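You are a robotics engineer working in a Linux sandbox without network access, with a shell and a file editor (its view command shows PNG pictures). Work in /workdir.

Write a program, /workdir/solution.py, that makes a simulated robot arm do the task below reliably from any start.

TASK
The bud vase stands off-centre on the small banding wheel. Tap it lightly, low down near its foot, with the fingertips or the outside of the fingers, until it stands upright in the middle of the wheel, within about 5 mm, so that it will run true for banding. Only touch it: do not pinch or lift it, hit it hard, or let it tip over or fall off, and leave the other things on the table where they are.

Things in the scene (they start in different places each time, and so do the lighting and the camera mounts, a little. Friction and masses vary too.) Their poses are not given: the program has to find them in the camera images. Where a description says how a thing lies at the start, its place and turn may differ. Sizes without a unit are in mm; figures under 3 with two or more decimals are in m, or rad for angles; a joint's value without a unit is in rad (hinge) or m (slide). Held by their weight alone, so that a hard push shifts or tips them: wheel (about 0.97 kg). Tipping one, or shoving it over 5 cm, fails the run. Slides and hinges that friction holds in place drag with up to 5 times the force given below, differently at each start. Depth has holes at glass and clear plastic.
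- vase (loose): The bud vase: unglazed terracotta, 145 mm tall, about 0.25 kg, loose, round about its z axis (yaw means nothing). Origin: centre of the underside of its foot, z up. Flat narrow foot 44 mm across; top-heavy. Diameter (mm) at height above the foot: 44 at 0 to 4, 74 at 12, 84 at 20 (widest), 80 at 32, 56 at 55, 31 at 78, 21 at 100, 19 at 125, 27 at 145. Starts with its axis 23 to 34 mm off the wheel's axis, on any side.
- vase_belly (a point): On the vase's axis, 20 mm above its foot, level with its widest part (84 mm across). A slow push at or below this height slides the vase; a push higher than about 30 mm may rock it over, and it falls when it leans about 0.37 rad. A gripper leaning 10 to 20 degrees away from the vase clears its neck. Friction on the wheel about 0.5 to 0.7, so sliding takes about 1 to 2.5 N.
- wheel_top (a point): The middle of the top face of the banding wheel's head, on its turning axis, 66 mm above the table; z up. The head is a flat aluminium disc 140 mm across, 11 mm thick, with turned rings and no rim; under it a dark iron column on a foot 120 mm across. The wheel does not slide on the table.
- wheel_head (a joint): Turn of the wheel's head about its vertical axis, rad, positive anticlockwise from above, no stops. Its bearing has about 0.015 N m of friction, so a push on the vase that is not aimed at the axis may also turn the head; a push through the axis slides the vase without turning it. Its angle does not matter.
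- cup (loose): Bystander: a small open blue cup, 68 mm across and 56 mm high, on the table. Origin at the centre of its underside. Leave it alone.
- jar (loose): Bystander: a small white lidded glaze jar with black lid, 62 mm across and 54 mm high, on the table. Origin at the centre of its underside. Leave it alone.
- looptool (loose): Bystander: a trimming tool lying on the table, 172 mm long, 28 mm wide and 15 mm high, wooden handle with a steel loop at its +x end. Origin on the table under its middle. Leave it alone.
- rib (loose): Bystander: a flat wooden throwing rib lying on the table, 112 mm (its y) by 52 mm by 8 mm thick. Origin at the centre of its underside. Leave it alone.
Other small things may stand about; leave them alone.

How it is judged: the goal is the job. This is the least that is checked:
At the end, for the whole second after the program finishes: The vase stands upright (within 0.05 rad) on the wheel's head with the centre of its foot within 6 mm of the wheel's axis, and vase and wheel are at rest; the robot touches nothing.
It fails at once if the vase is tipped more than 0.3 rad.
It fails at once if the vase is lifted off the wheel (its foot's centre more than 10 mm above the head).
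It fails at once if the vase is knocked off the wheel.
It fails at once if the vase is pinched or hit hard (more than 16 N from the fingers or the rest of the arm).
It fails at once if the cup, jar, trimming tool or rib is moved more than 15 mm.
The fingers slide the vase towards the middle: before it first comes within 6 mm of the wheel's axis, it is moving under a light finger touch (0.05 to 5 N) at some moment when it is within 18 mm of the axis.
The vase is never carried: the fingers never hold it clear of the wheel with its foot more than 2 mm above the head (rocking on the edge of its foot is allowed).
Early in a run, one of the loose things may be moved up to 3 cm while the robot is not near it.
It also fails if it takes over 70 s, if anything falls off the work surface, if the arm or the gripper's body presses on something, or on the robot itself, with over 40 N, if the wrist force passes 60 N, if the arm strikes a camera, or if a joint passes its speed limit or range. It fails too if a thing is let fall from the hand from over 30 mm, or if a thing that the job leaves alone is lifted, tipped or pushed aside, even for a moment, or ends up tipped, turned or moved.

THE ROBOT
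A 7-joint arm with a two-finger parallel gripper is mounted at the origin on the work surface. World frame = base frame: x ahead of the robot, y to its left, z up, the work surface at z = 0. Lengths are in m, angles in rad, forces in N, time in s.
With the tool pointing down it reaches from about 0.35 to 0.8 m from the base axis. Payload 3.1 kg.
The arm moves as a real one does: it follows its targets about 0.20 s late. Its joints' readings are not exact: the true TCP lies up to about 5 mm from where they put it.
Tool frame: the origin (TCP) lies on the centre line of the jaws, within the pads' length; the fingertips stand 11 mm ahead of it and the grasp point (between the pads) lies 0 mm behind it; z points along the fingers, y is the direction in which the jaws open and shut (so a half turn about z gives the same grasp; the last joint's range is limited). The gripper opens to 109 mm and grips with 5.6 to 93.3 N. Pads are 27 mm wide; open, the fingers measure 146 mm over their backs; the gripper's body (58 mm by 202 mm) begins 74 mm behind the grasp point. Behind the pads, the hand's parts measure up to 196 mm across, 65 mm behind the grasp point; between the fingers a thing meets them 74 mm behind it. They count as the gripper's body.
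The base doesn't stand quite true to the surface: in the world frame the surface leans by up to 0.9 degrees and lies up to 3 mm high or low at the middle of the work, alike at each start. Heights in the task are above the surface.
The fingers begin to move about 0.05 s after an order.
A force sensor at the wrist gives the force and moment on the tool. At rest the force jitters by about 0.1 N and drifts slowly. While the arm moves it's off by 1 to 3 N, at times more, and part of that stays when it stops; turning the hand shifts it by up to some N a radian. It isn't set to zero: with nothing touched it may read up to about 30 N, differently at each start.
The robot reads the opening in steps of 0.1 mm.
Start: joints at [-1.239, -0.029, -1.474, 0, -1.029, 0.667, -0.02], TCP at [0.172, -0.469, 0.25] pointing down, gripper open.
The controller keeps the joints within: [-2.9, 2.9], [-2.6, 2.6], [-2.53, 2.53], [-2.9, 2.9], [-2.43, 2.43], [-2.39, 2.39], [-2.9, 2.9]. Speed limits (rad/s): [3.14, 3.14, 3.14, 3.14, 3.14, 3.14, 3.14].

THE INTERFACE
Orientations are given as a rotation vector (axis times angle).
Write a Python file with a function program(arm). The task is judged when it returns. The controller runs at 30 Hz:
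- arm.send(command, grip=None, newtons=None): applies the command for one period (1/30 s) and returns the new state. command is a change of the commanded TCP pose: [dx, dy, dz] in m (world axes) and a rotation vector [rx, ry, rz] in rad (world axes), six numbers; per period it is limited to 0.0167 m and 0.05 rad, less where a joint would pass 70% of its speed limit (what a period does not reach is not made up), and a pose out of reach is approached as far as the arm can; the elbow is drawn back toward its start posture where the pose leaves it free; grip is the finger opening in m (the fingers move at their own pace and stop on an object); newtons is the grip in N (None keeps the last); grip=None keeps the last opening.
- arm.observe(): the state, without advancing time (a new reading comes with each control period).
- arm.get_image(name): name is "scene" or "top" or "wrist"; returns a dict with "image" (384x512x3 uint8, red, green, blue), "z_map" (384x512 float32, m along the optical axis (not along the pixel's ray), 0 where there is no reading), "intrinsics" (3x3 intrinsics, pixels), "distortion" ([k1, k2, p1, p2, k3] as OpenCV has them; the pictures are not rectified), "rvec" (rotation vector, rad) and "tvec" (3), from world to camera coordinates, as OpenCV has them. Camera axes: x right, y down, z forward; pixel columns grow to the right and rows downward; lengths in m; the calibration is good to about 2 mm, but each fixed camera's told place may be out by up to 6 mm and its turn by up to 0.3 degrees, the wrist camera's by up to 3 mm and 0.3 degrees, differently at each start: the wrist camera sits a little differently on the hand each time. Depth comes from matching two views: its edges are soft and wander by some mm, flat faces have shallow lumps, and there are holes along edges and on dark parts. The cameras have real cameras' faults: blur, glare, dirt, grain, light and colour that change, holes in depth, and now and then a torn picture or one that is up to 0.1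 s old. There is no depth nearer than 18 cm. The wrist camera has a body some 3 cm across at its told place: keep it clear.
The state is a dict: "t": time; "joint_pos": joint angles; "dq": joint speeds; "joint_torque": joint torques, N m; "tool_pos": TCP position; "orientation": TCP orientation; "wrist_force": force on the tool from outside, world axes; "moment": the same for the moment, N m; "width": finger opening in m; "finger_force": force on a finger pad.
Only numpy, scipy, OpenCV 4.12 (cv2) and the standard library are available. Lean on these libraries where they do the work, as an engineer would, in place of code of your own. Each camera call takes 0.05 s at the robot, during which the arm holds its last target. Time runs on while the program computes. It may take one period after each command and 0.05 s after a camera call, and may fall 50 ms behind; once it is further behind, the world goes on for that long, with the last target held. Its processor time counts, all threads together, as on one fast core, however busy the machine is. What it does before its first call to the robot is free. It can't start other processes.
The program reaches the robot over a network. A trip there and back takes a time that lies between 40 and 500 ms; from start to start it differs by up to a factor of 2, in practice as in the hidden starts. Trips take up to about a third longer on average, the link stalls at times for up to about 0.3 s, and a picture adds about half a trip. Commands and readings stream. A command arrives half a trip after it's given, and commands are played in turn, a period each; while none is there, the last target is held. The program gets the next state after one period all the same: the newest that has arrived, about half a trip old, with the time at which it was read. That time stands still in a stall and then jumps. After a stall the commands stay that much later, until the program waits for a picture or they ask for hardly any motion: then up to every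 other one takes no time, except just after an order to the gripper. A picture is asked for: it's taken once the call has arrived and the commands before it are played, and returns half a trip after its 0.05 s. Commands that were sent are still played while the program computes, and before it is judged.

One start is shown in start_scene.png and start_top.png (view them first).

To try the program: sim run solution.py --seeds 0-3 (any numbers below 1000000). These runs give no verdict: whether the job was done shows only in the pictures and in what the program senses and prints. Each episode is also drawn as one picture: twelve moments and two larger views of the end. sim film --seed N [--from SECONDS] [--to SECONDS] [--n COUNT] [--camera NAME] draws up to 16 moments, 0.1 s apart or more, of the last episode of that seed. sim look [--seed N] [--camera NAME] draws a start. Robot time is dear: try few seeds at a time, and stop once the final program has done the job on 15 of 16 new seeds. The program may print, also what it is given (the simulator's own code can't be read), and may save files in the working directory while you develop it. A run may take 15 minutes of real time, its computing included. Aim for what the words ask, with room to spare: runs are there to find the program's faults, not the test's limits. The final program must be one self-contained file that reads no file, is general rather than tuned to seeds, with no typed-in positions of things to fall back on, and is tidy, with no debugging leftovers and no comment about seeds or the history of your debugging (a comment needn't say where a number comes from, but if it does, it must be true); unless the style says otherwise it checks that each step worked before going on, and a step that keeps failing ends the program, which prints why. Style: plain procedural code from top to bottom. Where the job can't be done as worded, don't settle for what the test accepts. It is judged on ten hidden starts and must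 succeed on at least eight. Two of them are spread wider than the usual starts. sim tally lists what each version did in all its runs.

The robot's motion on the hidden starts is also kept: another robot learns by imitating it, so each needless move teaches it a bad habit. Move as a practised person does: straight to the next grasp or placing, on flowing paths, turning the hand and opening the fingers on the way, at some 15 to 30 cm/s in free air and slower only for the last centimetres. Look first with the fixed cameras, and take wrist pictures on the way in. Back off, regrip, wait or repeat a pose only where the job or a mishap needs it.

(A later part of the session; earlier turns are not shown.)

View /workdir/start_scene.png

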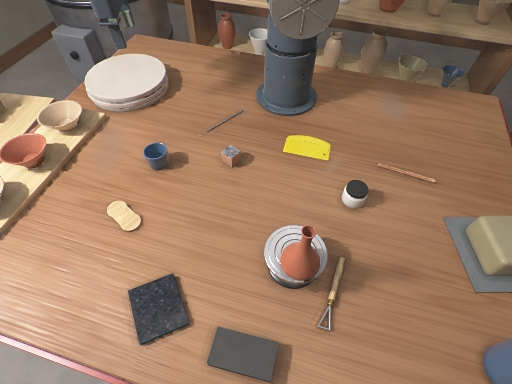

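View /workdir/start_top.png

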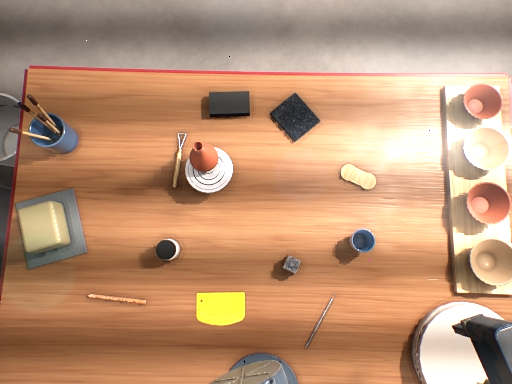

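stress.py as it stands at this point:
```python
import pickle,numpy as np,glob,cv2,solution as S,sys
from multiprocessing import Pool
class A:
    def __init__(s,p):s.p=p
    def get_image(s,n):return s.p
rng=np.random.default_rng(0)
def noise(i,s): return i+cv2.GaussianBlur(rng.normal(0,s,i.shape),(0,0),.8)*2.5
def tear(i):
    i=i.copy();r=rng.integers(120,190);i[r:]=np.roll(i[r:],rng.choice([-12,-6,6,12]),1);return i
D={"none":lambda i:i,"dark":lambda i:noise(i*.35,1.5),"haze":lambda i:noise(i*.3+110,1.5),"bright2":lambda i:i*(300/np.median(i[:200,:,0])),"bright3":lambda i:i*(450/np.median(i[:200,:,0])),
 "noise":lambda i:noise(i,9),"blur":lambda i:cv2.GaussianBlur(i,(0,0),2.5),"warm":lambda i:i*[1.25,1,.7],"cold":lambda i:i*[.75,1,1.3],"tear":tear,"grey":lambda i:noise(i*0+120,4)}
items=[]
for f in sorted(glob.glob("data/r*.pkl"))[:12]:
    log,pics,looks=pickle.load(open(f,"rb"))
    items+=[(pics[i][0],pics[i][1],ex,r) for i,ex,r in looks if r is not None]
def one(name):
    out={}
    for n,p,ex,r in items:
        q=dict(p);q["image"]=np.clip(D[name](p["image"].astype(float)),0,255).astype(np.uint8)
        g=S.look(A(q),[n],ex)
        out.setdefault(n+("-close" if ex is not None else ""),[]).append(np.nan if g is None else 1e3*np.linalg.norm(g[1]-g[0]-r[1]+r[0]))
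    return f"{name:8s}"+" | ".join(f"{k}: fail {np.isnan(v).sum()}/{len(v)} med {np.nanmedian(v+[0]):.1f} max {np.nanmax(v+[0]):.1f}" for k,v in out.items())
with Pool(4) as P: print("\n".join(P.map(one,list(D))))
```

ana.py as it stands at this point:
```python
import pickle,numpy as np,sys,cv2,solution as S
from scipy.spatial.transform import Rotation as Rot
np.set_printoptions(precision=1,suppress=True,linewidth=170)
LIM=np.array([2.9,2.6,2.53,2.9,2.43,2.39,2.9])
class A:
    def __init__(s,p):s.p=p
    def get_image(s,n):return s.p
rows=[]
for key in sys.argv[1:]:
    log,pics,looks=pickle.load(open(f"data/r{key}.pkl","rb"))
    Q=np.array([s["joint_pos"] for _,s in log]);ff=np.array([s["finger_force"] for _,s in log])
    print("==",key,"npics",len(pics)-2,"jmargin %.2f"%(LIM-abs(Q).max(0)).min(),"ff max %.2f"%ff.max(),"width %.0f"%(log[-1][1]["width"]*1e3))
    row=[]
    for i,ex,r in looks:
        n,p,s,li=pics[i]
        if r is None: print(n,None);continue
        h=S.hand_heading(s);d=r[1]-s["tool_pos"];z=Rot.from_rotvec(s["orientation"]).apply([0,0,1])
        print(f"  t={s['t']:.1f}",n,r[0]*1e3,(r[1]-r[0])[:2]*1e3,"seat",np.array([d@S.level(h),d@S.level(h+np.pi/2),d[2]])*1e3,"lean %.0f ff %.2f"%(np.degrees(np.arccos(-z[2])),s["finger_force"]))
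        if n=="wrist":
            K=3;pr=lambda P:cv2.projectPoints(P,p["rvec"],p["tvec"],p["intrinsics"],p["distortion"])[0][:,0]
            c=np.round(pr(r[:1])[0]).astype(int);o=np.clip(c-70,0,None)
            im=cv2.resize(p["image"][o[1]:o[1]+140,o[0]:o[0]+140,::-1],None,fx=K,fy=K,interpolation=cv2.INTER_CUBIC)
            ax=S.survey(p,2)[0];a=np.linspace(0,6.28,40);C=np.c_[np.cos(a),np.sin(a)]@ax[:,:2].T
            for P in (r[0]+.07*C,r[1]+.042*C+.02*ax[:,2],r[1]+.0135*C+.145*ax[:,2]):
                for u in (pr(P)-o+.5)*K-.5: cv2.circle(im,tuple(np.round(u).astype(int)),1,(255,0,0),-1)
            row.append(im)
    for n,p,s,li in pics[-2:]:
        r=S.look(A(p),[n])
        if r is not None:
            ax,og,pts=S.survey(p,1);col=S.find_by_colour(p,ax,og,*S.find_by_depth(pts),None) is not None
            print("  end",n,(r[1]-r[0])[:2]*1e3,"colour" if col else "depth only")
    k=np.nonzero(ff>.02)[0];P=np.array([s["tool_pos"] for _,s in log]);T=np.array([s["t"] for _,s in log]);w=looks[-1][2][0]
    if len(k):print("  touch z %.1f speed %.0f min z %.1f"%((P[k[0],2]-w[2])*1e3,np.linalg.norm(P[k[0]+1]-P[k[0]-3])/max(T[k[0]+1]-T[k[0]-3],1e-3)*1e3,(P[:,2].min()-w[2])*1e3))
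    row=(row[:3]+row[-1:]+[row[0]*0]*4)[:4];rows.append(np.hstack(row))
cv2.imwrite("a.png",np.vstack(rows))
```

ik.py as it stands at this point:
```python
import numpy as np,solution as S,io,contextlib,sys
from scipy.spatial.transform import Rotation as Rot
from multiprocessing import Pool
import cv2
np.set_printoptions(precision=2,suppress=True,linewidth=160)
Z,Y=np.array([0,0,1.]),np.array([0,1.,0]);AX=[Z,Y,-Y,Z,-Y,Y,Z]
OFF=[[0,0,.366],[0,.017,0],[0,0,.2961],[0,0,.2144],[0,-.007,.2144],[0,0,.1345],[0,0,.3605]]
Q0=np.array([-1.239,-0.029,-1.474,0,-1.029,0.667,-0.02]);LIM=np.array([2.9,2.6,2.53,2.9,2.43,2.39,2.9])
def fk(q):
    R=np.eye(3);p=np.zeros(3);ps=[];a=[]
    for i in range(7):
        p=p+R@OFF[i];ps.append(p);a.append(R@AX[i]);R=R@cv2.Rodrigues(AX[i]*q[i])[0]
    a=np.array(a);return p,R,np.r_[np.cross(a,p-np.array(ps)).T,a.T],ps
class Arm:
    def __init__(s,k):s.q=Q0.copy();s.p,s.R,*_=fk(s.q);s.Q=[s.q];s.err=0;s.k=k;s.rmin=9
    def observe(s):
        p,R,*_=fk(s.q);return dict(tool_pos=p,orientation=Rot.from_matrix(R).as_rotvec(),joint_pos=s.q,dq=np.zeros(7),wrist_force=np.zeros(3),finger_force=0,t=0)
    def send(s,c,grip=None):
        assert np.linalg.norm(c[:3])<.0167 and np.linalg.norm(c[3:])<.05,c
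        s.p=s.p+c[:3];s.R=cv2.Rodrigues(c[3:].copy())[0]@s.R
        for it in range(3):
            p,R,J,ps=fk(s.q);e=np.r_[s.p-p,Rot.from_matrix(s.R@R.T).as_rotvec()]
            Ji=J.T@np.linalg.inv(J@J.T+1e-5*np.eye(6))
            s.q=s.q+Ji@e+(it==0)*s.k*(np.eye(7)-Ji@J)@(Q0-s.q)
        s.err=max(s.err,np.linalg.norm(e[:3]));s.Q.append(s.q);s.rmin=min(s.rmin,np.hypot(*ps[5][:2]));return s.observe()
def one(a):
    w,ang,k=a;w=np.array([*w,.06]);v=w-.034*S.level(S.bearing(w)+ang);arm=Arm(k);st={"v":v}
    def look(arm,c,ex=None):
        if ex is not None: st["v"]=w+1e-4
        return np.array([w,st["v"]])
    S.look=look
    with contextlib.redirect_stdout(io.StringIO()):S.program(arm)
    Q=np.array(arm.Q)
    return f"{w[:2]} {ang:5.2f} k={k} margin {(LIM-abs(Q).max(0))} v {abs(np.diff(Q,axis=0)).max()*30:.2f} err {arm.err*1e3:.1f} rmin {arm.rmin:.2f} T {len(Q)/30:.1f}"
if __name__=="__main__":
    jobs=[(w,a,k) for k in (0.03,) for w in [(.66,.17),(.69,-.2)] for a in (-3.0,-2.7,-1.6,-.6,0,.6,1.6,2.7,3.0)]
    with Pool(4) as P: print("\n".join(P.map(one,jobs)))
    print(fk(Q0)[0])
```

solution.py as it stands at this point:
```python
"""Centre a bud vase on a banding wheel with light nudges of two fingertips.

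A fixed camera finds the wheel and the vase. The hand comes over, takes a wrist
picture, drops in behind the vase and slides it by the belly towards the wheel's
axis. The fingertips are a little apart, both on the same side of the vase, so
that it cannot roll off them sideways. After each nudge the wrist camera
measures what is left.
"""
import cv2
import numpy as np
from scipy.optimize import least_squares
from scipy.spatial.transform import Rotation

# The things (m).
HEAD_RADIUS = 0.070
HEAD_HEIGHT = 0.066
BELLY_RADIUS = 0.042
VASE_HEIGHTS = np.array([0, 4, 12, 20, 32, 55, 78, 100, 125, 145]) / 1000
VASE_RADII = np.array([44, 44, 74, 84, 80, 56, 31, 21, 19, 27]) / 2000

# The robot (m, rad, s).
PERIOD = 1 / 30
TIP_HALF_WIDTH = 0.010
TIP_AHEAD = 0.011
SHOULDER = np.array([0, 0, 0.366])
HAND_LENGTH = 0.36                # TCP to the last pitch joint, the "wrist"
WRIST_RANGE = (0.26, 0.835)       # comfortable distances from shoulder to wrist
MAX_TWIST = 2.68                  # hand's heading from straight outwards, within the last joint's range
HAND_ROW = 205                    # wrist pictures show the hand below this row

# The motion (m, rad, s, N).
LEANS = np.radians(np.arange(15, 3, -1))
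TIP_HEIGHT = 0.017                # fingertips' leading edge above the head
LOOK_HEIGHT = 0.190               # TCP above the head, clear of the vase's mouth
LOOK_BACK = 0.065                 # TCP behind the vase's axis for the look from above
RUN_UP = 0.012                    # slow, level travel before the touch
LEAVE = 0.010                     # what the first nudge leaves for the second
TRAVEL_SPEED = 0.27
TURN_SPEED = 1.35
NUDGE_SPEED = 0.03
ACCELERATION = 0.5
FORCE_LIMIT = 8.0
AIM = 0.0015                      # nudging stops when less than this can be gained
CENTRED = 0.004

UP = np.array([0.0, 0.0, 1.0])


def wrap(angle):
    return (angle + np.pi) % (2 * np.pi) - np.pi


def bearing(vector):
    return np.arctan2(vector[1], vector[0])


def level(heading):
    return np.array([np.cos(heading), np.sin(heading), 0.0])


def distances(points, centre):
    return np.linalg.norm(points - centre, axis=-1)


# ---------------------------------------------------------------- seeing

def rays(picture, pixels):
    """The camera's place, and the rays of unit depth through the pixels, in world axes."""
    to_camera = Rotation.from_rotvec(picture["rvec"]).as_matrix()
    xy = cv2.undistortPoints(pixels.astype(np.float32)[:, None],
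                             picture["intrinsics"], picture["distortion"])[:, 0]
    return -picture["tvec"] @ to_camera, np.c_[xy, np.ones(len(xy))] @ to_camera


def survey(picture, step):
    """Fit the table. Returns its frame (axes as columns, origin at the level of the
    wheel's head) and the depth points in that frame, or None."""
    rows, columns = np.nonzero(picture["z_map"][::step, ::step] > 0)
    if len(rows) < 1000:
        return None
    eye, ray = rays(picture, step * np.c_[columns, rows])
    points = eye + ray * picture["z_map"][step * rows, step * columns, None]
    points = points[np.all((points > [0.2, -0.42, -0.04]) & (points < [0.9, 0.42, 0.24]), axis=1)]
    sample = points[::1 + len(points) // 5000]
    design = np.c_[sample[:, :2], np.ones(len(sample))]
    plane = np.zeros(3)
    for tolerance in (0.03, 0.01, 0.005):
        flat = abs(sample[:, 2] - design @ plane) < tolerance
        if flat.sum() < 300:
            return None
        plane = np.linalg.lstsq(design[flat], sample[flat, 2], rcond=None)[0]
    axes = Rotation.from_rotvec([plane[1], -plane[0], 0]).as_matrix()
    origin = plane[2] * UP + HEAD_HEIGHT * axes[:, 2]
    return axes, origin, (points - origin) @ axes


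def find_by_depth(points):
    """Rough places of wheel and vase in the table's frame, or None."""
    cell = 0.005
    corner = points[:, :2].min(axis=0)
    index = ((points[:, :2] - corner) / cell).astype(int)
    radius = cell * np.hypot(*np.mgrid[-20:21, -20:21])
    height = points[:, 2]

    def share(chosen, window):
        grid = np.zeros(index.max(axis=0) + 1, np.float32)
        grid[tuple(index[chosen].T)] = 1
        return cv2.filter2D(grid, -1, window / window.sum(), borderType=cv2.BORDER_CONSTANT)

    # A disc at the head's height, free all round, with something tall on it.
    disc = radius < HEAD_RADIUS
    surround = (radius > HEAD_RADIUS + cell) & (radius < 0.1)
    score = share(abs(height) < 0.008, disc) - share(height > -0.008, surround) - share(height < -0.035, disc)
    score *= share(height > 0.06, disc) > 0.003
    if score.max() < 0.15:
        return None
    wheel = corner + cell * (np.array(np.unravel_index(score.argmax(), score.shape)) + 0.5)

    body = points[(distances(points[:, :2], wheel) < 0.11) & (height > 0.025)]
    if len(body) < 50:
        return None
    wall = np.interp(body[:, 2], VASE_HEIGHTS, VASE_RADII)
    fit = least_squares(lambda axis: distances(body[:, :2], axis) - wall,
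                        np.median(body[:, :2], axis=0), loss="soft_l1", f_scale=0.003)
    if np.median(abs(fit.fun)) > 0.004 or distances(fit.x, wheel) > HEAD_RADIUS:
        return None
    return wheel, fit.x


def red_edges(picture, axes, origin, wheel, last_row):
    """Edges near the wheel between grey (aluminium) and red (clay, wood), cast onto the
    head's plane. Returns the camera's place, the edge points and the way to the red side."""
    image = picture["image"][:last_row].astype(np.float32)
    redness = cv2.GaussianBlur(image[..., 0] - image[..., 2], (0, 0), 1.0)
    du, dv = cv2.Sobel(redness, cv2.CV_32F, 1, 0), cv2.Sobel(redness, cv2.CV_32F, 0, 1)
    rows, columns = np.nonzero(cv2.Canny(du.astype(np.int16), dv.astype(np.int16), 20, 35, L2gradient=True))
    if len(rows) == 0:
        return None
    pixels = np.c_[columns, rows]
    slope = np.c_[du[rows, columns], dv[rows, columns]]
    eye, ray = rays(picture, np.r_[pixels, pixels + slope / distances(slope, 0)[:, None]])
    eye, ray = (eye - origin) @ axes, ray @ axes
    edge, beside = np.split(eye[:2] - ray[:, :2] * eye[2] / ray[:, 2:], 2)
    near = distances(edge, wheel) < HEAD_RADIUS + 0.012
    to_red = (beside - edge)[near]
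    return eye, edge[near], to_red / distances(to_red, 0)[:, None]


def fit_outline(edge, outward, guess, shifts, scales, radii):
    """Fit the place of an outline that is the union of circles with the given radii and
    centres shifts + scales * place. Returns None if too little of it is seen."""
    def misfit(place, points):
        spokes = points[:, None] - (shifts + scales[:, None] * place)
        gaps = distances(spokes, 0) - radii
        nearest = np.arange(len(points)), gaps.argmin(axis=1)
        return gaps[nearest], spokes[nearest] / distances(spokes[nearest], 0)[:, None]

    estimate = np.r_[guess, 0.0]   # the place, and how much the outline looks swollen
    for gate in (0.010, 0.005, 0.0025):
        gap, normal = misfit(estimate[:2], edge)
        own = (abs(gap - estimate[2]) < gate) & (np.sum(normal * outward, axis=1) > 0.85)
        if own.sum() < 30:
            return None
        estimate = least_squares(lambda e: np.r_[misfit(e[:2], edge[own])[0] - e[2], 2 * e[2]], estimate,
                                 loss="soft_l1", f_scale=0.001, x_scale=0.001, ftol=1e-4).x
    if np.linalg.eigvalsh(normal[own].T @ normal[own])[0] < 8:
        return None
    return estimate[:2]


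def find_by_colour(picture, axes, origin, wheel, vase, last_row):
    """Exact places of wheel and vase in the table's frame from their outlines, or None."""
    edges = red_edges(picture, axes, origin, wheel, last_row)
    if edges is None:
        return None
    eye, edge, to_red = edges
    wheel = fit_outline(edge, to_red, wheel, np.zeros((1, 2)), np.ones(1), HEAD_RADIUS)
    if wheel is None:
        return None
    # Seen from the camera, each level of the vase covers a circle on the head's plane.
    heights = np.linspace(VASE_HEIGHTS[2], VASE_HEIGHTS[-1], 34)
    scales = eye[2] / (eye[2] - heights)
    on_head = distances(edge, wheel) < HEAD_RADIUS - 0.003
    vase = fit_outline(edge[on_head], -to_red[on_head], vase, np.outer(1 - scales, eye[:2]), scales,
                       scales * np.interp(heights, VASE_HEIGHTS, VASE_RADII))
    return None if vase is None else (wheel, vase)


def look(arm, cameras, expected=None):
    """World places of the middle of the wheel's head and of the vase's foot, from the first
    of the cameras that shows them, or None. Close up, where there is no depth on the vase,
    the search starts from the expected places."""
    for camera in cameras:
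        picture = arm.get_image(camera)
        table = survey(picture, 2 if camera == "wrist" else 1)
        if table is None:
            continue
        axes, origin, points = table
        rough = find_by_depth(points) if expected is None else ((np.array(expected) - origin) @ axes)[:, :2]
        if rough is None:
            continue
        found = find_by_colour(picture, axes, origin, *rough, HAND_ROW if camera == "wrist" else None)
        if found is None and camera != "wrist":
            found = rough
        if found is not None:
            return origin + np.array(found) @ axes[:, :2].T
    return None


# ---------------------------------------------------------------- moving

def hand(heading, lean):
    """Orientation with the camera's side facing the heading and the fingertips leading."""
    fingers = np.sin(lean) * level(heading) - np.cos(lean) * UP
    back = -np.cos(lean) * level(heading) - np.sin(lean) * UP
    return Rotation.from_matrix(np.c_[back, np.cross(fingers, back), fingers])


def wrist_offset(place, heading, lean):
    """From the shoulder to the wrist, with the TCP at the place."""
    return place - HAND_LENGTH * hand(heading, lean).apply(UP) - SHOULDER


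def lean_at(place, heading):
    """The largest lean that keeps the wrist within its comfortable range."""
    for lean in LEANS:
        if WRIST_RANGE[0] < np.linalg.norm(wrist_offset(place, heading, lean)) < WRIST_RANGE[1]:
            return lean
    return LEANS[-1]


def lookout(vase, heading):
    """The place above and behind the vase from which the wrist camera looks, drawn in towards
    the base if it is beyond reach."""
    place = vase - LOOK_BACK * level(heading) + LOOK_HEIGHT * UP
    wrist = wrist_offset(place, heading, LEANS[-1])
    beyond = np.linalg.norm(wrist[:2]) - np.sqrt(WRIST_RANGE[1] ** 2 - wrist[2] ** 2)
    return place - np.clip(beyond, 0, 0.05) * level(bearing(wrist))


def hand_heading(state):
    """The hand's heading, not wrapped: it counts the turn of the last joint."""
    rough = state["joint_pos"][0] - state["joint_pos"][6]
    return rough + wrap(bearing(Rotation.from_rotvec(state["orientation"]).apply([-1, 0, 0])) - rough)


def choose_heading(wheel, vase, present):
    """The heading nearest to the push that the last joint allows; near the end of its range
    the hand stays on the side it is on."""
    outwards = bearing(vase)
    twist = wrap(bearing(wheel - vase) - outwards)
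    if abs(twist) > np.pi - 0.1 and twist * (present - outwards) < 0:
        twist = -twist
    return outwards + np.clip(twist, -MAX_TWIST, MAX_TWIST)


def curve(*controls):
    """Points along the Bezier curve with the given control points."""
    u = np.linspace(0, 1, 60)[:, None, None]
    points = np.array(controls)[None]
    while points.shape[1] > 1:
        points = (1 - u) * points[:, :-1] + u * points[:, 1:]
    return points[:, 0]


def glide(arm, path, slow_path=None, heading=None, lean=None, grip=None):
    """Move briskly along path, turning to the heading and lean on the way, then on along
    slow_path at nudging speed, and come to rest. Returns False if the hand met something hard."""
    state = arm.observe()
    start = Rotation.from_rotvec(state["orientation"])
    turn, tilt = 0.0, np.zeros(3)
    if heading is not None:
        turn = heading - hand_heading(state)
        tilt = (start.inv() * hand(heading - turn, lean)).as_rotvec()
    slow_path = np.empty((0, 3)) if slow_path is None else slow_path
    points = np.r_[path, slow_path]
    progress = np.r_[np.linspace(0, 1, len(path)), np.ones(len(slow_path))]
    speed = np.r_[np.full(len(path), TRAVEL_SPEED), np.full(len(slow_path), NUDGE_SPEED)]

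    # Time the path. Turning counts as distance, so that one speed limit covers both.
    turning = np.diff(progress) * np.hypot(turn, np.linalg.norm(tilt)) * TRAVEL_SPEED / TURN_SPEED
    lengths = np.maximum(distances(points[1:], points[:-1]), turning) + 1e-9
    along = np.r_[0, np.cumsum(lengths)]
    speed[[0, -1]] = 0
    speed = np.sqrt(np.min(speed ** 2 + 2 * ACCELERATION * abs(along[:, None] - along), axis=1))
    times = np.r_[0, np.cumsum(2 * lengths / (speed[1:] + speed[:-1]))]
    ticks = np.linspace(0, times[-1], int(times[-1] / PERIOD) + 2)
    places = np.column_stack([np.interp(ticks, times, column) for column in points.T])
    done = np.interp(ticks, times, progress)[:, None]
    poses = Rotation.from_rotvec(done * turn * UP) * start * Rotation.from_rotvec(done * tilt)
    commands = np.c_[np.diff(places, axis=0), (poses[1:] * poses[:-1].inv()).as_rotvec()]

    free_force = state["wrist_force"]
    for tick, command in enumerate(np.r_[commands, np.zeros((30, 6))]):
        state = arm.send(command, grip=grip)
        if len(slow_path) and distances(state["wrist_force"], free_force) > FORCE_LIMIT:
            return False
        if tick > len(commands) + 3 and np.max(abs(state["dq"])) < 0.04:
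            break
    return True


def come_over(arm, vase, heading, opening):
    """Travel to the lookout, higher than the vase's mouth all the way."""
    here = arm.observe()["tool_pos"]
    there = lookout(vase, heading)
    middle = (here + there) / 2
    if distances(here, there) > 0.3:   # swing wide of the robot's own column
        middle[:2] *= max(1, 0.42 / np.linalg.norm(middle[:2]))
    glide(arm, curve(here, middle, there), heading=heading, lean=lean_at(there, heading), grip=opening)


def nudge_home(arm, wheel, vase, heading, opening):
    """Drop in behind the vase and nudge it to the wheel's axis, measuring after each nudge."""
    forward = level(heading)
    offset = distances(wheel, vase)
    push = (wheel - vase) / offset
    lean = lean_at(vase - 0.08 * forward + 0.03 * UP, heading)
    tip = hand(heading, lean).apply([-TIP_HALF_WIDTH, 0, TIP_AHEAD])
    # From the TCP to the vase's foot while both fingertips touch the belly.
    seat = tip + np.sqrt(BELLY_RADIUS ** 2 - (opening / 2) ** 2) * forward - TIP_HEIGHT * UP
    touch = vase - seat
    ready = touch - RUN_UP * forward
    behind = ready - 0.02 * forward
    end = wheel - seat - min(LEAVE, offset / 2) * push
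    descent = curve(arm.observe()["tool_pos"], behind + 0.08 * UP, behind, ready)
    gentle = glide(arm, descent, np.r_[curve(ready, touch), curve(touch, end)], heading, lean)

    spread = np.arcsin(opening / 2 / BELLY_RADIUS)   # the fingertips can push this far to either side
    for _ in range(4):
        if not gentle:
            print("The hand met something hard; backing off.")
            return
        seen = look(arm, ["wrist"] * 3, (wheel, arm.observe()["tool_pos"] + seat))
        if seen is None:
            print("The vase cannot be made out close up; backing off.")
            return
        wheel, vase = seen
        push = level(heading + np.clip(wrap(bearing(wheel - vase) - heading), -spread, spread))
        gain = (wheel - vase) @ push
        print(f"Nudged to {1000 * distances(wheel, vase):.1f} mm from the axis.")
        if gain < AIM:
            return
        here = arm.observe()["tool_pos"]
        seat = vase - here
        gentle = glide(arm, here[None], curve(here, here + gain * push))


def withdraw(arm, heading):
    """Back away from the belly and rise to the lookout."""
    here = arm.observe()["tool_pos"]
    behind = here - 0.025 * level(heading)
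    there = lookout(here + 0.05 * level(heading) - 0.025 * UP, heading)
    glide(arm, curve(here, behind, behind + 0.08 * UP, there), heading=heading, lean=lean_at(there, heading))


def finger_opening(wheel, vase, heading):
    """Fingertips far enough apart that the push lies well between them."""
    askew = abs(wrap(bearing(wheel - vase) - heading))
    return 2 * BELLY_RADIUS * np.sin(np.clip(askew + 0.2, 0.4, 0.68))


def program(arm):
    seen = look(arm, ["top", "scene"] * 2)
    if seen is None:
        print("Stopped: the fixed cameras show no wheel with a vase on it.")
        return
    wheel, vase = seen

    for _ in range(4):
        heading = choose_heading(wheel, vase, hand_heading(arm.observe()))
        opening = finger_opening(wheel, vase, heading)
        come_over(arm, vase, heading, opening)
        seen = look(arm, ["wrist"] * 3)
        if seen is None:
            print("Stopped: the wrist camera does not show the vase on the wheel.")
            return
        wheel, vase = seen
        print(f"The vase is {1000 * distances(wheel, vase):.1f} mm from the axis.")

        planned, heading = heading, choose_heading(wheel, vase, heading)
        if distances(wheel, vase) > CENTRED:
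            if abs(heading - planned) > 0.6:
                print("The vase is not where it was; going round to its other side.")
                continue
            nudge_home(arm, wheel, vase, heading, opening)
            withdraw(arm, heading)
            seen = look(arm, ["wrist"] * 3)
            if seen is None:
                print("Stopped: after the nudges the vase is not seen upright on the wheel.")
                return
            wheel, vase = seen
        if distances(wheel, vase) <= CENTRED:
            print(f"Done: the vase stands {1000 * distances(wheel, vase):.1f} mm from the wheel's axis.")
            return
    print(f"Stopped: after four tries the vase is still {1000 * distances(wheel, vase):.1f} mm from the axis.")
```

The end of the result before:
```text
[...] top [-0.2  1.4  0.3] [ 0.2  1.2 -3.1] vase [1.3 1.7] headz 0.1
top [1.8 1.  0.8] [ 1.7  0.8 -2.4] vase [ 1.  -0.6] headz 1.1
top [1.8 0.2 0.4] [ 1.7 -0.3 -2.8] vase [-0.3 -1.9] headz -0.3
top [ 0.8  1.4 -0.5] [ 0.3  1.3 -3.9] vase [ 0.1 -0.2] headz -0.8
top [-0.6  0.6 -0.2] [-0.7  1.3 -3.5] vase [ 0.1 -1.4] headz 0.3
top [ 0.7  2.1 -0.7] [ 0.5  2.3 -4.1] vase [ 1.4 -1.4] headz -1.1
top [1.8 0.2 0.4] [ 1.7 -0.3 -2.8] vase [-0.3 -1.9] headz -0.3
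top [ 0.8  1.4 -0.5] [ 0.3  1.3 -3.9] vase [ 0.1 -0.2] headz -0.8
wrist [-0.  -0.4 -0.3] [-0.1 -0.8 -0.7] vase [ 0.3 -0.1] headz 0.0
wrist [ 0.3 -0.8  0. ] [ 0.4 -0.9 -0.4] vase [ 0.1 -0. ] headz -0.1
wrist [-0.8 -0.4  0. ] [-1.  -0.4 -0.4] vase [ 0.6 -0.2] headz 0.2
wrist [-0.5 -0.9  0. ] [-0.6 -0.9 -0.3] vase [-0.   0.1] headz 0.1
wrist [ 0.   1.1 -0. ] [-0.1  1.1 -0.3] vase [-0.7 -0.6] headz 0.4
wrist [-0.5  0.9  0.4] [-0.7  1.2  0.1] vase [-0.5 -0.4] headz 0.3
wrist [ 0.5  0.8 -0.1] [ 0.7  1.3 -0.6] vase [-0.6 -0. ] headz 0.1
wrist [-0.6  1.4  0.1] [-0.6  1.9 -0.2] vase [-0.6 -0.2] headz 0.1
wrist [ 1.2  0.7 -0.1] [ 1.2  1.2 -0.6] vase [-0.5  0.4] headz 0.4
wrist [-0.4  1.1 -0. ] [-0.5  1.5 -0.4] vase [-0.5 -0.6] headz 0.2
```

```bash
cd /workdir; cat > solution.py <<'E'
"""Centre a bud vase on a banding wheel with light nudges of two fingertips.

A fixed camera finds the wheel and the vase. The hand comes over, takes a wrist
picture, drops in behind the vase and slides it by the belly towards the wheel's
axis. The fingertips are a little apart, both on the same side of the vase, so
that it cannot roll off them sideways. After each nudge the wrist camera
measures what is left.
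"""
import cv2
import numpy as np
from scipy.optimize import least_squares
from scipy.spatial.transform import Rotation
from scipy.special import expit

# The things (m).
HEAD_RADIUS = 0.070
HEAD_HEIGHT = 0.066
BELLY_RADIUS = 0.042
VASE_HEIGHTS = np.array([0, 4, 12, 20, 32, 55, 78, 100, 125, 145]) / 1000
VASE_RADII = np.array([44, 44, 74, 84, 80, 56, 31, 21, 19, 27]) / 2000

# The robot (m, rad, s).
PERIOD = 1 / 30
TIP_EDGE = np.array([-0.010, 0, 0.011])   # the fingertips' leading edge, in the tool frame
SHOULDER = np.array([0, 0, 0.366])
HAND_LENGTH = 0.36                # from the TCP to the last pitch joint, the "wrist"
WRIST_RANGE = (0.26, 0.835)       # comfortable distances from shoulder to wrist
MAX_TWIST = 2.68                  # heading from straight outwards that the last joint allows
HAND_ROW = 205                    # wrist pictures show the hand below this row

# The motion (m, rad, s, N).
LEANS = np.radians(np.arange(15, 3, -1))  # away from the vase, best first
TIP_HEIGHT = 0.017                # fingertips' leading edge above the head
LOOK_HEIGHT = 0.190               # TCP above the head, clear of the vase's mouth
LOOK_BACK = 0.065                 # TCP behind the vase's axis, looking from above or about to touch
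RUN_UP = 0.012                    # slow, level travel before the touch
LEAVE = 0.010                     # what the first nudge leaves for the second
TRAVEL_SPEED = 0.27
TURN_SPEED = 1.35
NUDGE_SPEED = 0.03
ACCELERATION = 0.5
FORCE_LIMIT = 10.0
LEAST_NUDGE = 0.0015
CENTRED = 0.004
TRIES = 4

UP = np.array([0.0, 0.0, 1.0])


def wrap(angle):
    return (angle + np.pi) % (2 * np.pi) - np.pi


def bearing(vector):
    return np.arctan2(vector[1], vector[0])


def level(heading):
    return np.array([np.cos(heading), np.sin(heading), 0.0])


def distance(a, b):
    return np.linalg.norm(a - b, axis=-1)


def unit(vectors):
    return vectors / np.linalg.norm(vectors, axis=-1, keepdims=True)


# ---------------------------------------------------------------- seeing
# Fits are made in the head's plane: level with the wheel's head, parallel to the table.

def rays(picture, pixels):
    """Rays of unit depth through the pixels, in camera axes."""
    xy = cv2.undistortPoints(pixels.astype(np.float32)[:, None],
                             picture["intrinsics"], picture["distortion"])[:, 0]
    return np.c_[xy, np.ones(len(xy))]


def survey(picture, step):
    """Fit the table to every step-th depth reading. Returns the head's plane (axes as columns and
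    origin, in the world) and, in its frame, the camera's pose and the depth points; or None."""
    pixels = step * np.argwhere(picture["z_map"][::step, ::step].T > 0)
    if len(pixels) < 1000:
        return None
    to_camera = Rotation.from_rotvec(picture["rvec"]).as_matrix()
    depths = picture["z_map"][pixels[:, 1], pixels[:, 0], None]
    points = (rays(picture, pixels) * depths - picture["tvec"]) @ to_camera
    points = points[np.all((points > [0.2, -0.42, -0.04]) & (points < [0.9, 0.42, 0.24]), axis=1)]

    sample = points[::1 + len(points) // 5000]
    design = np.c_[sample[:, :2], np.ones(len(sample))]
    plane = np.zeros(3)
    for tolerance in (0.03, 0.01, 0.005):
        flat = abs(sample[:, 2] - design @ plane) < tolerance
        if flat.sum() < 300:
            return None
        plane = np.linalg.lstsq(design[flat], sample[flat, 2], rcond=None)[0]
    axes = Rotation.from_rotvec([plane[1], -plane[0], 0]).as_matrix()
    origin = plane[2] * UP + HEAD_HEIGHT * axes[:, 2]
    return {"axes": axes, "origin": origin, "points": (points - origin) @ axes,
            "eye": (-picture["tvec"] @ to_camera - origin) @ axes, "to_camera": to_camera @ axes}


def cast(view, directions):
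    """Where rays from the camera meet the head's plane."""
    return view["eye"][:2] - directions[:, :2] * view["eye"][2] / directions[:, 2:]


def find_by_depth(view):
    """Places of wheel and vase from their shapes, or None."""
    points, height = view["points"], view["points"][:, 2]
    cell = 0.005
    corner = points[:, :2].min(axis=0)
    index = ((points[:, :2] - corner) / cell).astype(int)
    radius = cell * np.hypot(*np.mgrid[-20:21, -20:21])

    def share(chosen, window):
        grid = np.zeros(index.max(axis=0) + 1, np.float32)
        grid[tuple(index[chosen].T)] = 1
        return cv2.filter2D(grid, -1, window / window.sum(), borderType=cv2.BORDER_CONSTANT)

    # The wheel is a disc at the head's height, free all round, with something tall on it.
    raised = height > -HEAD_HEIGHT / 2
    disc = radius < HEAD_RADIUS
    surround = (radius > HEAD_RADIUS + cell) & (radius < 0.1)
    score = share(abs(height) < 0.008, disc) - share(height > -0.008, surround) - share(~raised, disc)
    score *= share(height > 0.06, disc) > 0.003
    if score.max() < 0.15:
        return None
    wheel = corner + cell * (np.array(np.unravel_index(score.argmax(), score.shape)) + 0.5)

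    # Its rim parts the rays that stop on the head from those that go on to the table.
    hits = cast(view, points - view["eye"])
    band = (abs(distance(hits, wheel) - HEAD_RADIUS) < 0.02) & (height < 0.008)
    hits, stopped = hits[band], raised[band]
    body = points[(distance(points[:, :2], wheel) < 0.11) & (height > 0.025)]
    if min(len(hits), len(body)) < 50:
        return None
    rim = least_squares(lambda circle: expit((circle[2] - distance(hits, circle[:2])) / 0.0015) - stopped,
                        np.r_[wheel, HEAD_RADIUS], x_scale=0.001, ftol=1e-4).x

    wall = np.interp(body[:, 2], VASE_HEIGHTS, VASE_RADII)
    vase = least_squares(lambda axis: distance(body[:, :2], axis) - wall,
                         np.median(body[:, :2], axis=0), loss="soft_l1", f_scale=0.003)
    if (abs(rim[2] - HEAD_RADIUS) > 0.006 or np.median(abs(vase.fun)) > 0.004
            or distance(vase.x, rim[:2]) > HEAD_RADIUS):
        return None
    return np.array([rim[:2], vase.x])


def red_edges(picture, view, wheel, last_row):
    """Edges about the wheel between grey (aluminium) and red (clay, wood): their places on the
    head's plane and the directions to their red sides; or None."""
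    image = picture["image"][:last_row].astype(np.float32)
    angles = np.linspace(0, 2 * np.pi, 80, endpoint=False)
    ring = np.c_[wheel + 0.85 * HEAD_RADIUS * np.c_[np.cos(angles), np.sin(angles)], np.zeros(80)]
    ring = cv2.projectPoints((ring - view["eye"]) @ view["to_camera"].T, np.zeros(3), np.zeros(3),
                             picture["intrinsics"], picture["distortion"])[0][:, 0].round().astype(int)
    ring = ring[np.all((ring >= 0) & (ring < image.shape[1::-1]), axis=1)]
    if len(ring) < 20:
        return None
    # Balance the colours on the bare head, which is the least red part of the ring.
    colours = image[ring[:, 1], ring[:, 0]] + 1
    balance = np.percentile(colours[:, 0] / colours[:, 2], 30)
    redness = cv2.GaussianBlur(10 * (image[..., 0] - balance * image[..., 2]), (0, 0), 1.0)
    du, dv = cv2.Sobel(redness, cv2.CV_32F, 1, 0), cv2.Sobel(redness, cv2.CV_32F, 0, 1)
    grain = max(np.median(np.hypot(du[::4, ::4], dv[::4, ::4])), 20)
    rows, columns = np.nonzero(cv2.Canny(du.astype(np.int16), dv.astype(np.int16),
                                         2.5 * grain, 4 * grain, L2gradient=True))
    if len(rows) == 0:
        return None
    pixels = np.c_[columns, rows]
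    pixels = np.r_[pixels, pixels + unit(np.c_[du[rows, columns], dv[rows, columns]])]
    edge, beside = np.split(cast(view, rays(picture, pixels) @ view["to_camera"]), 2)
    near = distance(edge, wheel) < HEAD_RADIUS + 0.012
    return edge[near], unit((beside - edge)[near])


def fit_outline(edge, outward, guess, shifts, scales, radii):
    """Fit the place of an outline that is the union of circles with the given radii and with
    centres at shifts + scales * place. Returns None if too little of it is seen."""
    def misfit(place, points):
        centres = shifts + scales[:, None] * place
        gaps = distance(points[:, None], centres) - radii
        return gaps.min(axis=1), unit(points - centres[gaps.argmin(axis=1)])

    estimate = np.r_[guess, 0.0]   # the place, and by how much the outline looks swollen
    for gate in (0.010, 0.005, 0.0025):
        gap, normal = misfit(estimate[:2], edge)
        own = (abs(gap - estimate[2]) < gate) & (np.sum(normal * outward, axis=1) > 0.85)
        if own.sum() < 30:
            return None
        estimate = least_squares(lambda e: np.r_[misfit(e[:2], edge[own])[0] - e[2], 2 * e[2]], estimate,
                                 loss="soft_l1", f_scale=0.001, x_scale=0.001, ftol=1e-4).x
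    if np.linalg.eigvalsh(normal[own].T @ normal[own])[0] < 8:
        return None
    return estimate[:2]


def find_by_colour(picture, view, rough, last_row):
    """Places of wheel and vase from their outlines near the rough places, or None."""
    edges = red_edges(picture, view, rough[0], last_row)
    if edges is None:
        return None
    edge, to_red = edges
    wheel = fit_outline(edge, to_red, rough[0], np.zeros((1, 2)), np.ones(1), HEAD_RADIUS)
    if wheel is None:
        return None
    # Seen from the camera, each level of the vase covers a circle on the head's plane.
    eye = view["eye"]
    heights = np.linspace(VASE_HEIGHTS[2], VASE_HEIGHTS[-1], 34)
    scales = eye[2] / (eye[2] - heights)
    on_head = distance(edge, wheel) < HEAD_RADIUS - 0.003
    vase = fit_outline(edge[on_head], -to_red[on_head], rough[1], np.outer(1 - scales, eye[:2]), scales,
                       scales * np.interp(heights, VASE_HEIGHTS, VASE_RADII))
    return None if vase is None else np.array([wheel, vase])


def look(arm, cameras):
    """World places of the middle of the wheel's head and of the vase's foot, from the first of the
    cameras that shows them, or None. The outlines sharpen what depth says if the two agree."""
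    for camera in cameras:
        step, last_row, agreement = (2, HAND_ROW, 0.0025) if camera == "wrist" else (1, None, 0.008)
        picture = arm.get_image(camera)
        view = survey(picture, step)
        places = None if view is None else find_by_depth(view)
        if places is not None:
            sharp = find_by_colour(picture, view, places, last_row)
            if sharp is not None and np.all(distance(sharp, places) < agreement):
                places = sharp
            return view["origin"] + places @ view["axes"][:, :2].T
    return None


def look_close(arm, wheel, vase):
    """Like look, but with the fingers at the vase, where it is too near for depth: the outlines
    alone must be found, close to the expected places."""
    for _ in range(2):
        picture = arm.get_image("wrist")
        view = survey(picture, 3)
        if view is not None:
            expected = (np.array([wheel, vase]) - view["origin"]) @ view["axes"][:, :2]
            places = find_by_colour(picture, view, expected, HAND_ROW)
            if places is not None and np.all(distance(places, expected) < [0.004, 0.009]):
                return view["origin"] + places @ view["axes"][:, :2].T
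    return None


# ---------------------------------------------------------------- planning

def hand(heading, lean):
    """Orientation with the camera's side facing the heading and the fingertips leading."""
    fingers = np.sin(lean) * level(heading) - np.cos(lean) * UP
    back = -np.cos(lean) * level(heading) - np.sin(lean) * UP
    return Rotation.from_matrix(np.c_[back, np.cross(fingers, back), fingers])


def hand_heading(state):
    """The hand's heading, not wrapped: it counts the turn of the last joint."""
    rough = state["joint_pos"][0] - state["joint_pos"][6]
    return rough + wrap(bearing(Rotation.from_rotvec(state["orientation"]).apply([-1, 0, 0])) - rough)


def wrist_offset(place, heading, lean):
    """From the shoulder to the wrist, with the TCP at the place."""
    return place - HAND_LENGTH * hand(heading, lean).apply(UP) - SHOULDER


def lean_at(place, heading):
    """The largest lean that keeps the wrist within its comfortable range."""
    for lean in LEANS:
        if WRIST_RANGE[0] < np.linalg.norm(wrist_offset(place, heading, lean)) < WRIST_RANGE[1]:
            return lean
    return LEANS[-1]


def behind(vase, heading, height=0.025):
    return vase - LOOK_BACK * level(heading) + height * UP


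def lookout(vase, heading):
    """The place above and behind the vase from which the wrist camera looks, drawn in towards
    the base if it is beyond reach."""
    place = behind(vase, heading, LOOK_HEIGHT)
    wrist = wrist_offset(place, heading, LEANS[-1])
    beyond = np.linalg.norm(wrist[:2]) - np.sqrt(WRIST_RANGE[1] ** 2 - wrist[2] ** 2)
    return place - np.clip(beyond, 0, 0.05) * level(bearing(wrist))


def choose_heading(wheel, vase, present):
    """The heading nearest to the wanted push that the last joint and the arm's reach allow. For a
    push straight at the base either side will do, and the hand keeps to its present one."""
    outwards = bearing(vase)
    twist = wrap(bearing(wheel - vase) - outwards)
    if abs(twist) > np.pi - 0.1 and twist * (present - outwards) < 0:
        twist = -twist
    for limit in np.arange(MAX_TWIST, 1.5, -0.05):
        heading = outwards + np.clip(twist, -limit, limit)
        if np.linalg.norm(wrist_offset(behind(vase, heading), heading, LEANS[-1])) < WRIST_RANGE[1]:
            break
    return heading


def choose_spread(wheel, vase, heading):
    """The angle round the belly from the heading to either fingertip. The fingertips can push in
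    any direction within it, so it is made wider when the hand cannot face the push."""
    return np.clip(abs(wrap(bearing(wheel - vase) - heading)) + 0.2, 0.4, 0.68)


def opening(spread):
    return 2 * BELLY_RADIUS * np.sin(spread)


def best_push(wheel, vase, heading, spread):
    """Direction and length of the push between the fingertips that ends nearest to the axis."""
    askew = np.clip(wrap(bearing(wheel - vase) - heading), -0.9 * spread, 0.9 * spread)
    direction = level(heading + askew)
    return direction, (wheel - vase) @ direction


def curve(*controls):
    """Points along the Bezier curve with the given control points."""
    u = np.linspace(0, 1, 60)[:, None, None]
    points = np.array(controls)[None]
    while points.shape[1] > 1:
        points = (1 - u) * points[:, :-1] + u * points[:, 1:]
    return points[:, 0]


# ---------------------------------------------------------------- moving

def glide(arm, path, slow_path=(), heading=None, lean=None, grip=None):
    """Move briskly along path, turning to the heading and lean on the way, then on along slow_path
    at nudging speed, and come to rest. Returns whether the hand got there unhindered."""
    state = arm.observe()
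    start = Rotation.from_rotvec(state["orientation"])
    turn, tilt = 0.0, np.zeros(3)
    if heading is not None:
        turn = heading - hand_heading(state)
        tilt = (start.inv() * hand(heading - turn, lean)).as_rotvec()
    points = np.array([*path, *slow_path])
    progress = np.r_[np.linspace(0, 1, len(path)), np.ones(len(slow_path))]
    speed = np.r_[np.full(len(path), TRAVEL_SPEED), np.full(len(slow_path), NUDGE_SPEED)]

    # Time the path. Turning counts as distance, so that one speed limit covers both.
    turning = np.diff(progress) * np.hypot(turn, np.linalg.norm(tilt)) * TRAVEL_SPEED / TURN_SPEED
    lengths = np.maximum(distance(points[1:], points[:-1]), turning) + 1e-9
    along = np.r_[0, np.cumsum(lengths)]
    speed[[0, -1]] = 0
    speed = np.sqrt(np.min(speed ** 2 + 2 * ACCELERATION * abs(along[:, None] - along), axis=1))
    times = np.r_[0, np.cumsum(2 * lengths / (speed[1:] + speed[:-1]))]
    ticks = np.linspace(0, times[-1], int(times[-1] / PERIOD) + 2)
    places = np.column_stack([np.interp(ticks, times, column) for column in points.T])
    done = np.interp(ticks, times, progress)[:, None]
    poses = Rotation.from_rotvec(done * turn * UP) * start * Rotation.from_rotvec(done * tilt)
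    commands = np.c_[np.diff(places, axis=0), (poses[1:] * poses[:-1].inv()).as_rotvec()]

    # Send it, then hold for up to a second until the arm has caught up.
    nudging = len(slow_path) > 0
    free_force = state["wrist_force"]
    for tick, command in enumerate(np.r_[commands, np.zeros((30, 6))]):
        state = arm.send(command, grip=grip)
        if nudging and distance(state["wrist_force"], free_force) > FORCE_LIMIT:
            print("The hand met something hard.")
            return False
        miss = distance(state["tool_pos"], points[-1])
        if tick > len(commands) + 2 and miss < (0.0015 if nudging else 0.025) and max(abs(state["dq"])) < 0.06:
            break
    if miss > (0.006 if nudging else 0.025):
        print(f"The hand stopped {1000 * miss:.0f} mm from its goal.")
        return False
    if grip is not None and abs(state["width"] - grip) > 0.004:
        print("The fingers did not reach their opening.")
        return False
    return True


def come_over(arm, vase, heading, spread):
    """Travel to the lookout, higher than the vase's mouth all the way."""
    here = arm.observe()["tool_pos"]
    there = lookout(vase, heading)
    middle = (here + there) / 2
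    if distance(here, there) > 0.3:   # swing wide of the robot's own column
        middle[:2] *= max(1, 0.42 / np.linalg.norm(middle[:2]))
    return glide(arm, curve(here, middle, there), (), heading, lean_at(there, heading), opening(spread))


def nudge_home(arm, wheel, vase, heading):
    """Drop in behind the vase and nudge it towards the wheel's axis, measuring after each nudge.
    Returns where the vase was left, as far as is known."""
    forward = level(heading)
    spread = choose_spread(wheel, vase, heading)
    lean = lean_at(behind(vase, heading) - 0.01 * forward, heading)
    # From the TCP to the vase's foot while both fingertips touch the belly.
    seat = hand(heading, lean).apply(TIP_EDGE) + BELLY_RADIUS * np.cos(spread) * forward - TIP_HEIGHT * UP
    touch = vase - seat
    ready = touch - RUN_UP * forward
    bend = ready - 0.02 * forward
    direction, length = best_push(wheel, vase, heading, spread)
    end = touch + max(length - LEAVE, length / 2) * direction
    descent = curve(arm.observe()["tool_pos"], bend + 0.08 * UP, bend, ready)
    arrived = glide(arm, descent, np.r_[curve(ready, touch), curve(touch, end)], heading, lean, opening(spread))

    for nudges in range(1, TRIES + 1):
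        if not arrived:
            break
        seen = look_close(arm, wheel, arm.observe()["tool_pos"] + seat)
        here = arm.observe()["tool_pos"]
        if seen is None:
            print("The outlines are not clear close up; going by the fingertips' place.")
            vase = here + seat
        else:
            wheel, vase = seen
            seat = vase - here
            print(f"Nudge {nudges}: the vase is {1000 * distance(wheel, vase):.1f} mm from the axis.")
        direction, length = best_push(wheel, vase, heading, spread)
        if length < LEAST_NUDGE or nudges == TRIES:
            break
        arrived = glide(arm, [here], curve(here, here + length * direction))
    return vase


def withdraw(arm, vase, heading):
    """Back away from the belly and rise to the lookout."""
    here = arm.observe()["tool_pos"]
    bend = here - 0.025 * level(heading)
    there = lookout(vase, heading)
    path = curve(here, bend, np.r_[bend[:2], (here[2] + there[2]) / 2], there)
    return glide(arm, path, (), heading, lean_at(there, heading))


def program(arm):
    seen = look(arm, ["top", "scene"] * 2)
    if seen is None:
        print("Stopped: the fixed cameras show no wheel with a vase on it.")
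        return
    wheel, vase = seen

    for _ in range(TRIES):
        planned = choose_heading(wheel, vase, hand_heading(arm.observe()))
        if not come_over(arm, vase, planned, choose_spread(wheel, vase, planned)):
            continue
        seen = look(arm, ["wrist"] * 3)
        if seen is None:
            print("Stopped: the wrist camera does not show the vase on the wheel.")
            return
        wheel, vase = seen
        print(f"The vase is {1000 * distance(wheel, vase):.1f} mm from the axis.")

        if distance(wheel, vase) > CENTRED:
            heading = choose_heading(wheel, vase, planned)
            if abs(heading - planned) > 0.6:
                print("The vase is not where it was; going round it.")
                continue
            vase = nudge_home(arm, wheel, vase, heading)
            if not withdraw(arm, vase, heading):
                print("Stopped: the hand did not get clear of the vase.")
                return
            seen = look(arm, ["wrist"] * 3)
            if seen is None:
                print("Stopped: after the nudges the vase is not seen upright on the wheel.")
                return
            wheel, vase = seen

        if distance(wheel, vase) <= CENTRED:
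            print(f"Done: the vase stands {1000 * distance(wheel, vase):.1f} mm from the wheel's axis.")
            return
    print(f"Stopped: after {TRIES} tries the vase is still {1000 * distance(wheel, vase):.1f} mm from the axis.")
E
python3 - <<'E'
s=open("wrap.txt").read()
s=s.replace('''def look(arm,cams,expected=None):
    r=_look(arm,cams,expected);_looks.append((len(arm.pics)-1,expected,r));return r''','''def look(arm,cams):
    r=_look(arm,cams);_looks.append((len(arm.pics)-1,None,r));return r
_lc=look_close
def look_close(arm,w,v):
    r=_lc(arm,w,v);_looks.append((len(arm.pics)-1,(w,v),r));return r''')
open("wrap.txt","w").write(s)
s=open("stress.py").read()
s=s.replace("g=S.look(A(q),[n],ex)","g=S.look(A(q),[n]) if ex is None else S.look_close(A(q),*ex)")
open("stress.py","w").write(s)
s=open("ana.py").read()
s=s.replace("S.survey(p,2)[0]","S.survey(p,2)['axes']").replace("ax,og,pts=S.survey(p,1);col=S.find_by_colour(p,ax,og,*S.find_by_depth(pts),None) is not None","vw=S.survey(p,1);col=S.find_by_colour(p,vw,S.find_by_depth(vw),None) is not None")
open("ana.py","w").write(s)
s=open("ik.py").read()
s=s.replace('''    def look(arm,c,ex=None):
        if ex is not None: st["v"]=w+1e-4
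        return np.array([w,st["v"]])
    S.look=look''','''    def lc(arm,w_,v_):
        st["v"]=np.r_[v_[:2],w[2]]
        return np.array([w,st["v"]])
    S.look=lambda arm,c:np.array([w,st["v"]]);S.look_close=lc''').replace("t=0)","t=0,width=getattr(s,'g',.1))").replace("        s.p=s.p+c[:3];","        if grip:s.g=grip\n        s.p=s.p+c[:3];")
s=s.replace('T {len(Q)/30:.1f}"','T {len(Q)/30:.1f} left {np.linalg.norm(w-st[\'v\'])*1e3:.1f}"').replace("[(.66,.17),(.69,-.2)]","[(.38,0),(.68,.175),(.72,-.2),(.74,.2)]")
open("ik.py","w").write(s)
E
export OMP_NUM_THREADS=1; python3 stress.py; python3 ik.py
```

```text
none    top: fail 0/4 med 0.0 max 0.4 | wrist: fail 0/8 med 0.2 max 1.1 | wrist-close: fail 0/8 med 0.1 max 0.8
dark    top: fail 0/4 med 0.6 max 0.9 | wrist: fail 0/8 med 0.6 max 1.0 | wrist-close: fail 0/8 med 0.2 max 0.7
haze    top: fail 0/4 med 0.6 max 1.1 | wrist: fail 0/8 med 0.5 max 0.9 | wrist-close: fail 1/8 med 0.2 max 1.6
bright2 top: fail 0/4 med 1.2 max 3.8 | wrist: fail 0/8 med 1.9 max 2.8 | wrist-close: fail 2/8 med 0.7 max 3.0
bright3 top: fail 0/4 med 1.6 max 3.6 | wrist: fail 0/8 med 1.1 max 1.8 | wrist-close: fail 4/8 med 1.0 max 3.3
noise   top: fail 0/4 med 0.5 max 1.5 | wrist: fail 0/8 med 0.8 max 1.8 | wrist-close: fail 5/8 med 0.3 max 0.5
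blur    top: fail 0/4 med 1.0 max 3.0 | wrist: fail 0/8 med 0.6 max 2.1 | wrist-close: fail 0/8 med 0.3 max 1.0
warm    top: fail 0/4 med 0.3 max 0.6 | wrist: fail 0/8 med 0.2 max 1.2 | wrist-close: fail 0/8 med 0.1 max 0.3
cold    top: fail 0/4 med 0.7 max 1.7 | wrist: fail 0/8 med 0.5 max 1.3 | wrist-close: fail 0/8 med 0.3 max 1.9
tear    top: fail 0/4 med 0.5 max 1.6 | wrist: fail 0/8 med 1.5 max 2.5 | wrist-close: fail 6/8 med 0.3 max 6.7
grey    top: fail 0/4 med 1.6 max 3.6 | wrist: fail 0/8 med 1.1 max 1.8 | wrist-close: fail 8/8 med 0.0 max 0.0
[0.38 0.  ] -3.00 k=0.03 margin [1.66 2.25 0.78 2.74 1.27 1.5  0.09] v 1.49 err 0.0 rmin 0.39 T 7.3 left 0.0
[0.38 0.  ] -2.70 k=0.03 margin [1.66 2.24 0.78 2.74 1.26 1.5  0.08] v 1.47 err 0.0 rmin 0.39 T 7.3 left 0.0
[0.38 0.  ] -1.60 k=0.03 margin [1.66 2.07 0.54 2.66 1.19 1.71 0.75] v 1.10 err 0.0 rmin 0.34 T 7.4 left 0.0
[0.38 0.  ] -0.60 k=0.03 margin [1.66 1.71 0.14 2.66 1.02 1.72 1.77] v 1.31 err 0.0 rmin 0.24 T 7.1 left 0.0
[0.38 0.  ]  0.00 k=0.03 margin [1.66 1.52 0.15 2.84 0.91 1.72 2.61] v 0.96 err 0.0 rmin 0.19 T 6.9 left 0.0
[0.38 0.  ]  0.60 k=0.03 margin [1.66 1.72 0.15 2.64 1.01 1.72 1.69] v 0.85 err 0.0 rmin 0.24 T 6.7 left 0.0
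[0.38 0.  ]  1.60 k=0.03 margin [1.66 2.2  0.57 2.66 1.23 1.72 0.71] v 1.07 err 0.0 rmin 0.38 T 7.2 left 0.0
[0.38 0.  ]  2.70 k=0.03 margin [1.66 2.29 0.82 2.74 1.27 1.51 0.05] v 1.08 err 0.0 rmin 0.41 T 8.0 left 0.0
[0.38 0.  ]  3.00 k=0.03 margin [1.66 2.28 0.81 2.74 1.27 1.51 0.05] v 1.07 err 0.0 rmin 0.41 T 8.0 left 0.0
[0.68 0.17] -3.00 k=0.03 margin [1.66 1.47 0.87 2.85 1.3  0.91 0.18] v 1.08 err 0.0 rmin 0.43 T 8.4 left 0.0
[0.68 0.17] -2.70 k=0.03 margin [1.66 1.45 0.86 2.85 1.3  0.91 0.18] v 1.09 err 0.0 rmin 0.42 T 8.4 left 0.0
[0.68 0.17] -1.60 k=0.03 margin [1.66 1.81 0.74 2.64 1.25 1.26 1.  ] v 0.89 err 0.0 rmin 0.38 T 8.4 left 0.0
[0.68 0.17] -0.60 k=0.03 margin [1.66 2.15 0.71 2.69 1.24 1.72 2.01] v 0.77 err 0.0 rmin 0.36 T 8.0 left 0.0
[0.68 0.17]  0.00 k=0.03 margin [1.66 2.15 0.71 2.88 1.25 1.72 2.79] v 0.68 err 0.0 rmin 0.37 T 7.8 left 0.0
[0.68 0.17]  0.60 k=0.03 margin [1.66 2.21 0.76 2.68 1.28 1.72 1.97] v 0.59 err 0.0 rmin 0.39 T 7.8 left 0.0
[0.68 0.17]  1.60 k=0.03 margin [1.66 1.8  0.85 2.64 1.32 1.28 0.97] v 0.99 err 0.0 rmin 0.43 T 7.9 left 0.0
[0.68 0.17]  2.70 k=0.03 margin [1.66 1.45 0.91 2.85 1.33 0.91 0.15] v 1.09 err 0.0 rmin 0.44 T 8.3 left 0.0
[0.68 0.17]  3.00 k=0.03 margin [1.66 1.47 0.9  2.85 1.32 0.91 0.16] v 1.10 err 0.0 rmin 0.44 T 8.3 left 0.0
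[ 0.72 -0.2 ] -3.00 k=0.03 margin [1.66 1.44 1.04 2.73 1.39 0.93 0.7 ] v 1.43 err 0.0 rmin 0.49 T 14.9 left 0.0
[ 0.72 -0.2 ] -2.70 k=0.03 margin [1.66 1.43 1.03 2.84 1.39 0.93 0.69] v 1.04 err 0.0 rmin 0.49 T 7.6 left 0.0
[ 0.72 -0.2 ] -1.60 k=0.03 margin [1.66 1.66 0.97 2.64 1.38 1.09 1.03] v 1.03 err 0.0 rmin 0.47 T 7.6 left 0.0
[ 0.72 -0.2 ] -0.60 k=0.03 margin [1.66 2.14 0.92 2.7  1.37 1.71 2.03] v 0.61 err 0.0 rmin 0.46 T 7.3 left 0.0
[ 0.72 -0.2 ]  0.00 k=0.03 margin [1.66 2.23 0.91 2.89 1.38 1.72 2.84] v 0.56 err 0.0 rmin 0.46 T 7.1 left 0.0
[ 0.72 -0.2 ]  0.60 k=0.03 margin [1.66 2.14 0.97 2.69 1.39 1.72 2.  ] v 0.57 err 0.0 rmin 0.48 T 7.0 left 0.0
[ 0.72 -0.2 ]  1.60 k=0.03 margin [1.66 1.65 1.04 2.64 1.4  1.1  1.  ] v 1.14 err 0.0 rmin 0.50 T 7.1 left 0.0
[ 0.72 -0.2 ]  2.70 k=0.03 margin [1.66 1.43 1.06 2.84 1.4  0.93 0.66] v 1.06 err 0.0 rmin 0.50 T 7.4 left 0.0
[ 0.72 -0.2 ]  3.00 k=0.03 margin [1.66 1.44 1.05 2.73 1.4  0.93 0.71] v 1.43 err 0.0 rmin 0.50 T 14.6 left 0.0
[0.74 0.2 ] -3.00 k=0.03 margin [1.66 1.4  0.85 2.83 1.29 0.92 0.66] v 1.44 err 0.0 rmin 0.42 T 15.8 left 0.0
[0.74 0.2 ] -2.70 k=0.03 margin [1.66 1.39 0.84 2.83 1.29 0.9  0.55] v 1.43 err 0.0 rmin 0.42 T 15.8 left 0.0
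[0.74 0.2 ] -1.60 k=0.03 margin [1.66 1.58 0.77 2.64 1.27 0.98 1.04] v 1.11 err 0.0 rmin 0.39 T 8.6 left 0.0
[0.74 0.2 ] -0.60 k=0.03 margin [1.66 2.09 0.73 2.7  1.25 1.68 2.04] v 0.74 err 0.0 rmin 0.37 T 8.2 left 0.0
[0.74 0.2 ]  0.00 k=0.03 margin [1.66 2.18 0.74 2.87 1.27 1.72 2.75] v 0.67 err 0.0 rmin 0.38 T 8.0 left 0.0
[0.74 0.2 ]  0.60 k=0.03 margin [1.66 2.08 0.79 2.69 1.3  1.7  2.01] v 0.59 err 0.0 rmin 0.40 T 8.0 left 0.0
[0.74 0.2 ]  1.60 k=0.03 margin [1.66 1.58 0.87 2.64 1.34 0.99 1.02] v 1.24 err 0.0 rmin 0.43 T 8.2 left 0.0
[0.74 0.2 ]  2.70 k=0.03 margin [1.66 1.39 0.92 2.83 1.34 0.9  0.57] v 1.43 err 0.0 rmin 0.45 T 15.5 left 0.0
[0.74 0.2 ]  3.00 k=0.03 margin [1.66 1.4  0.92 2.83 1.33 0.92 0.68] v 1.44 err 0.0 rmin 0.45 T 15.5 left 0.0
[ 0.17 -0.47  0.25]
```

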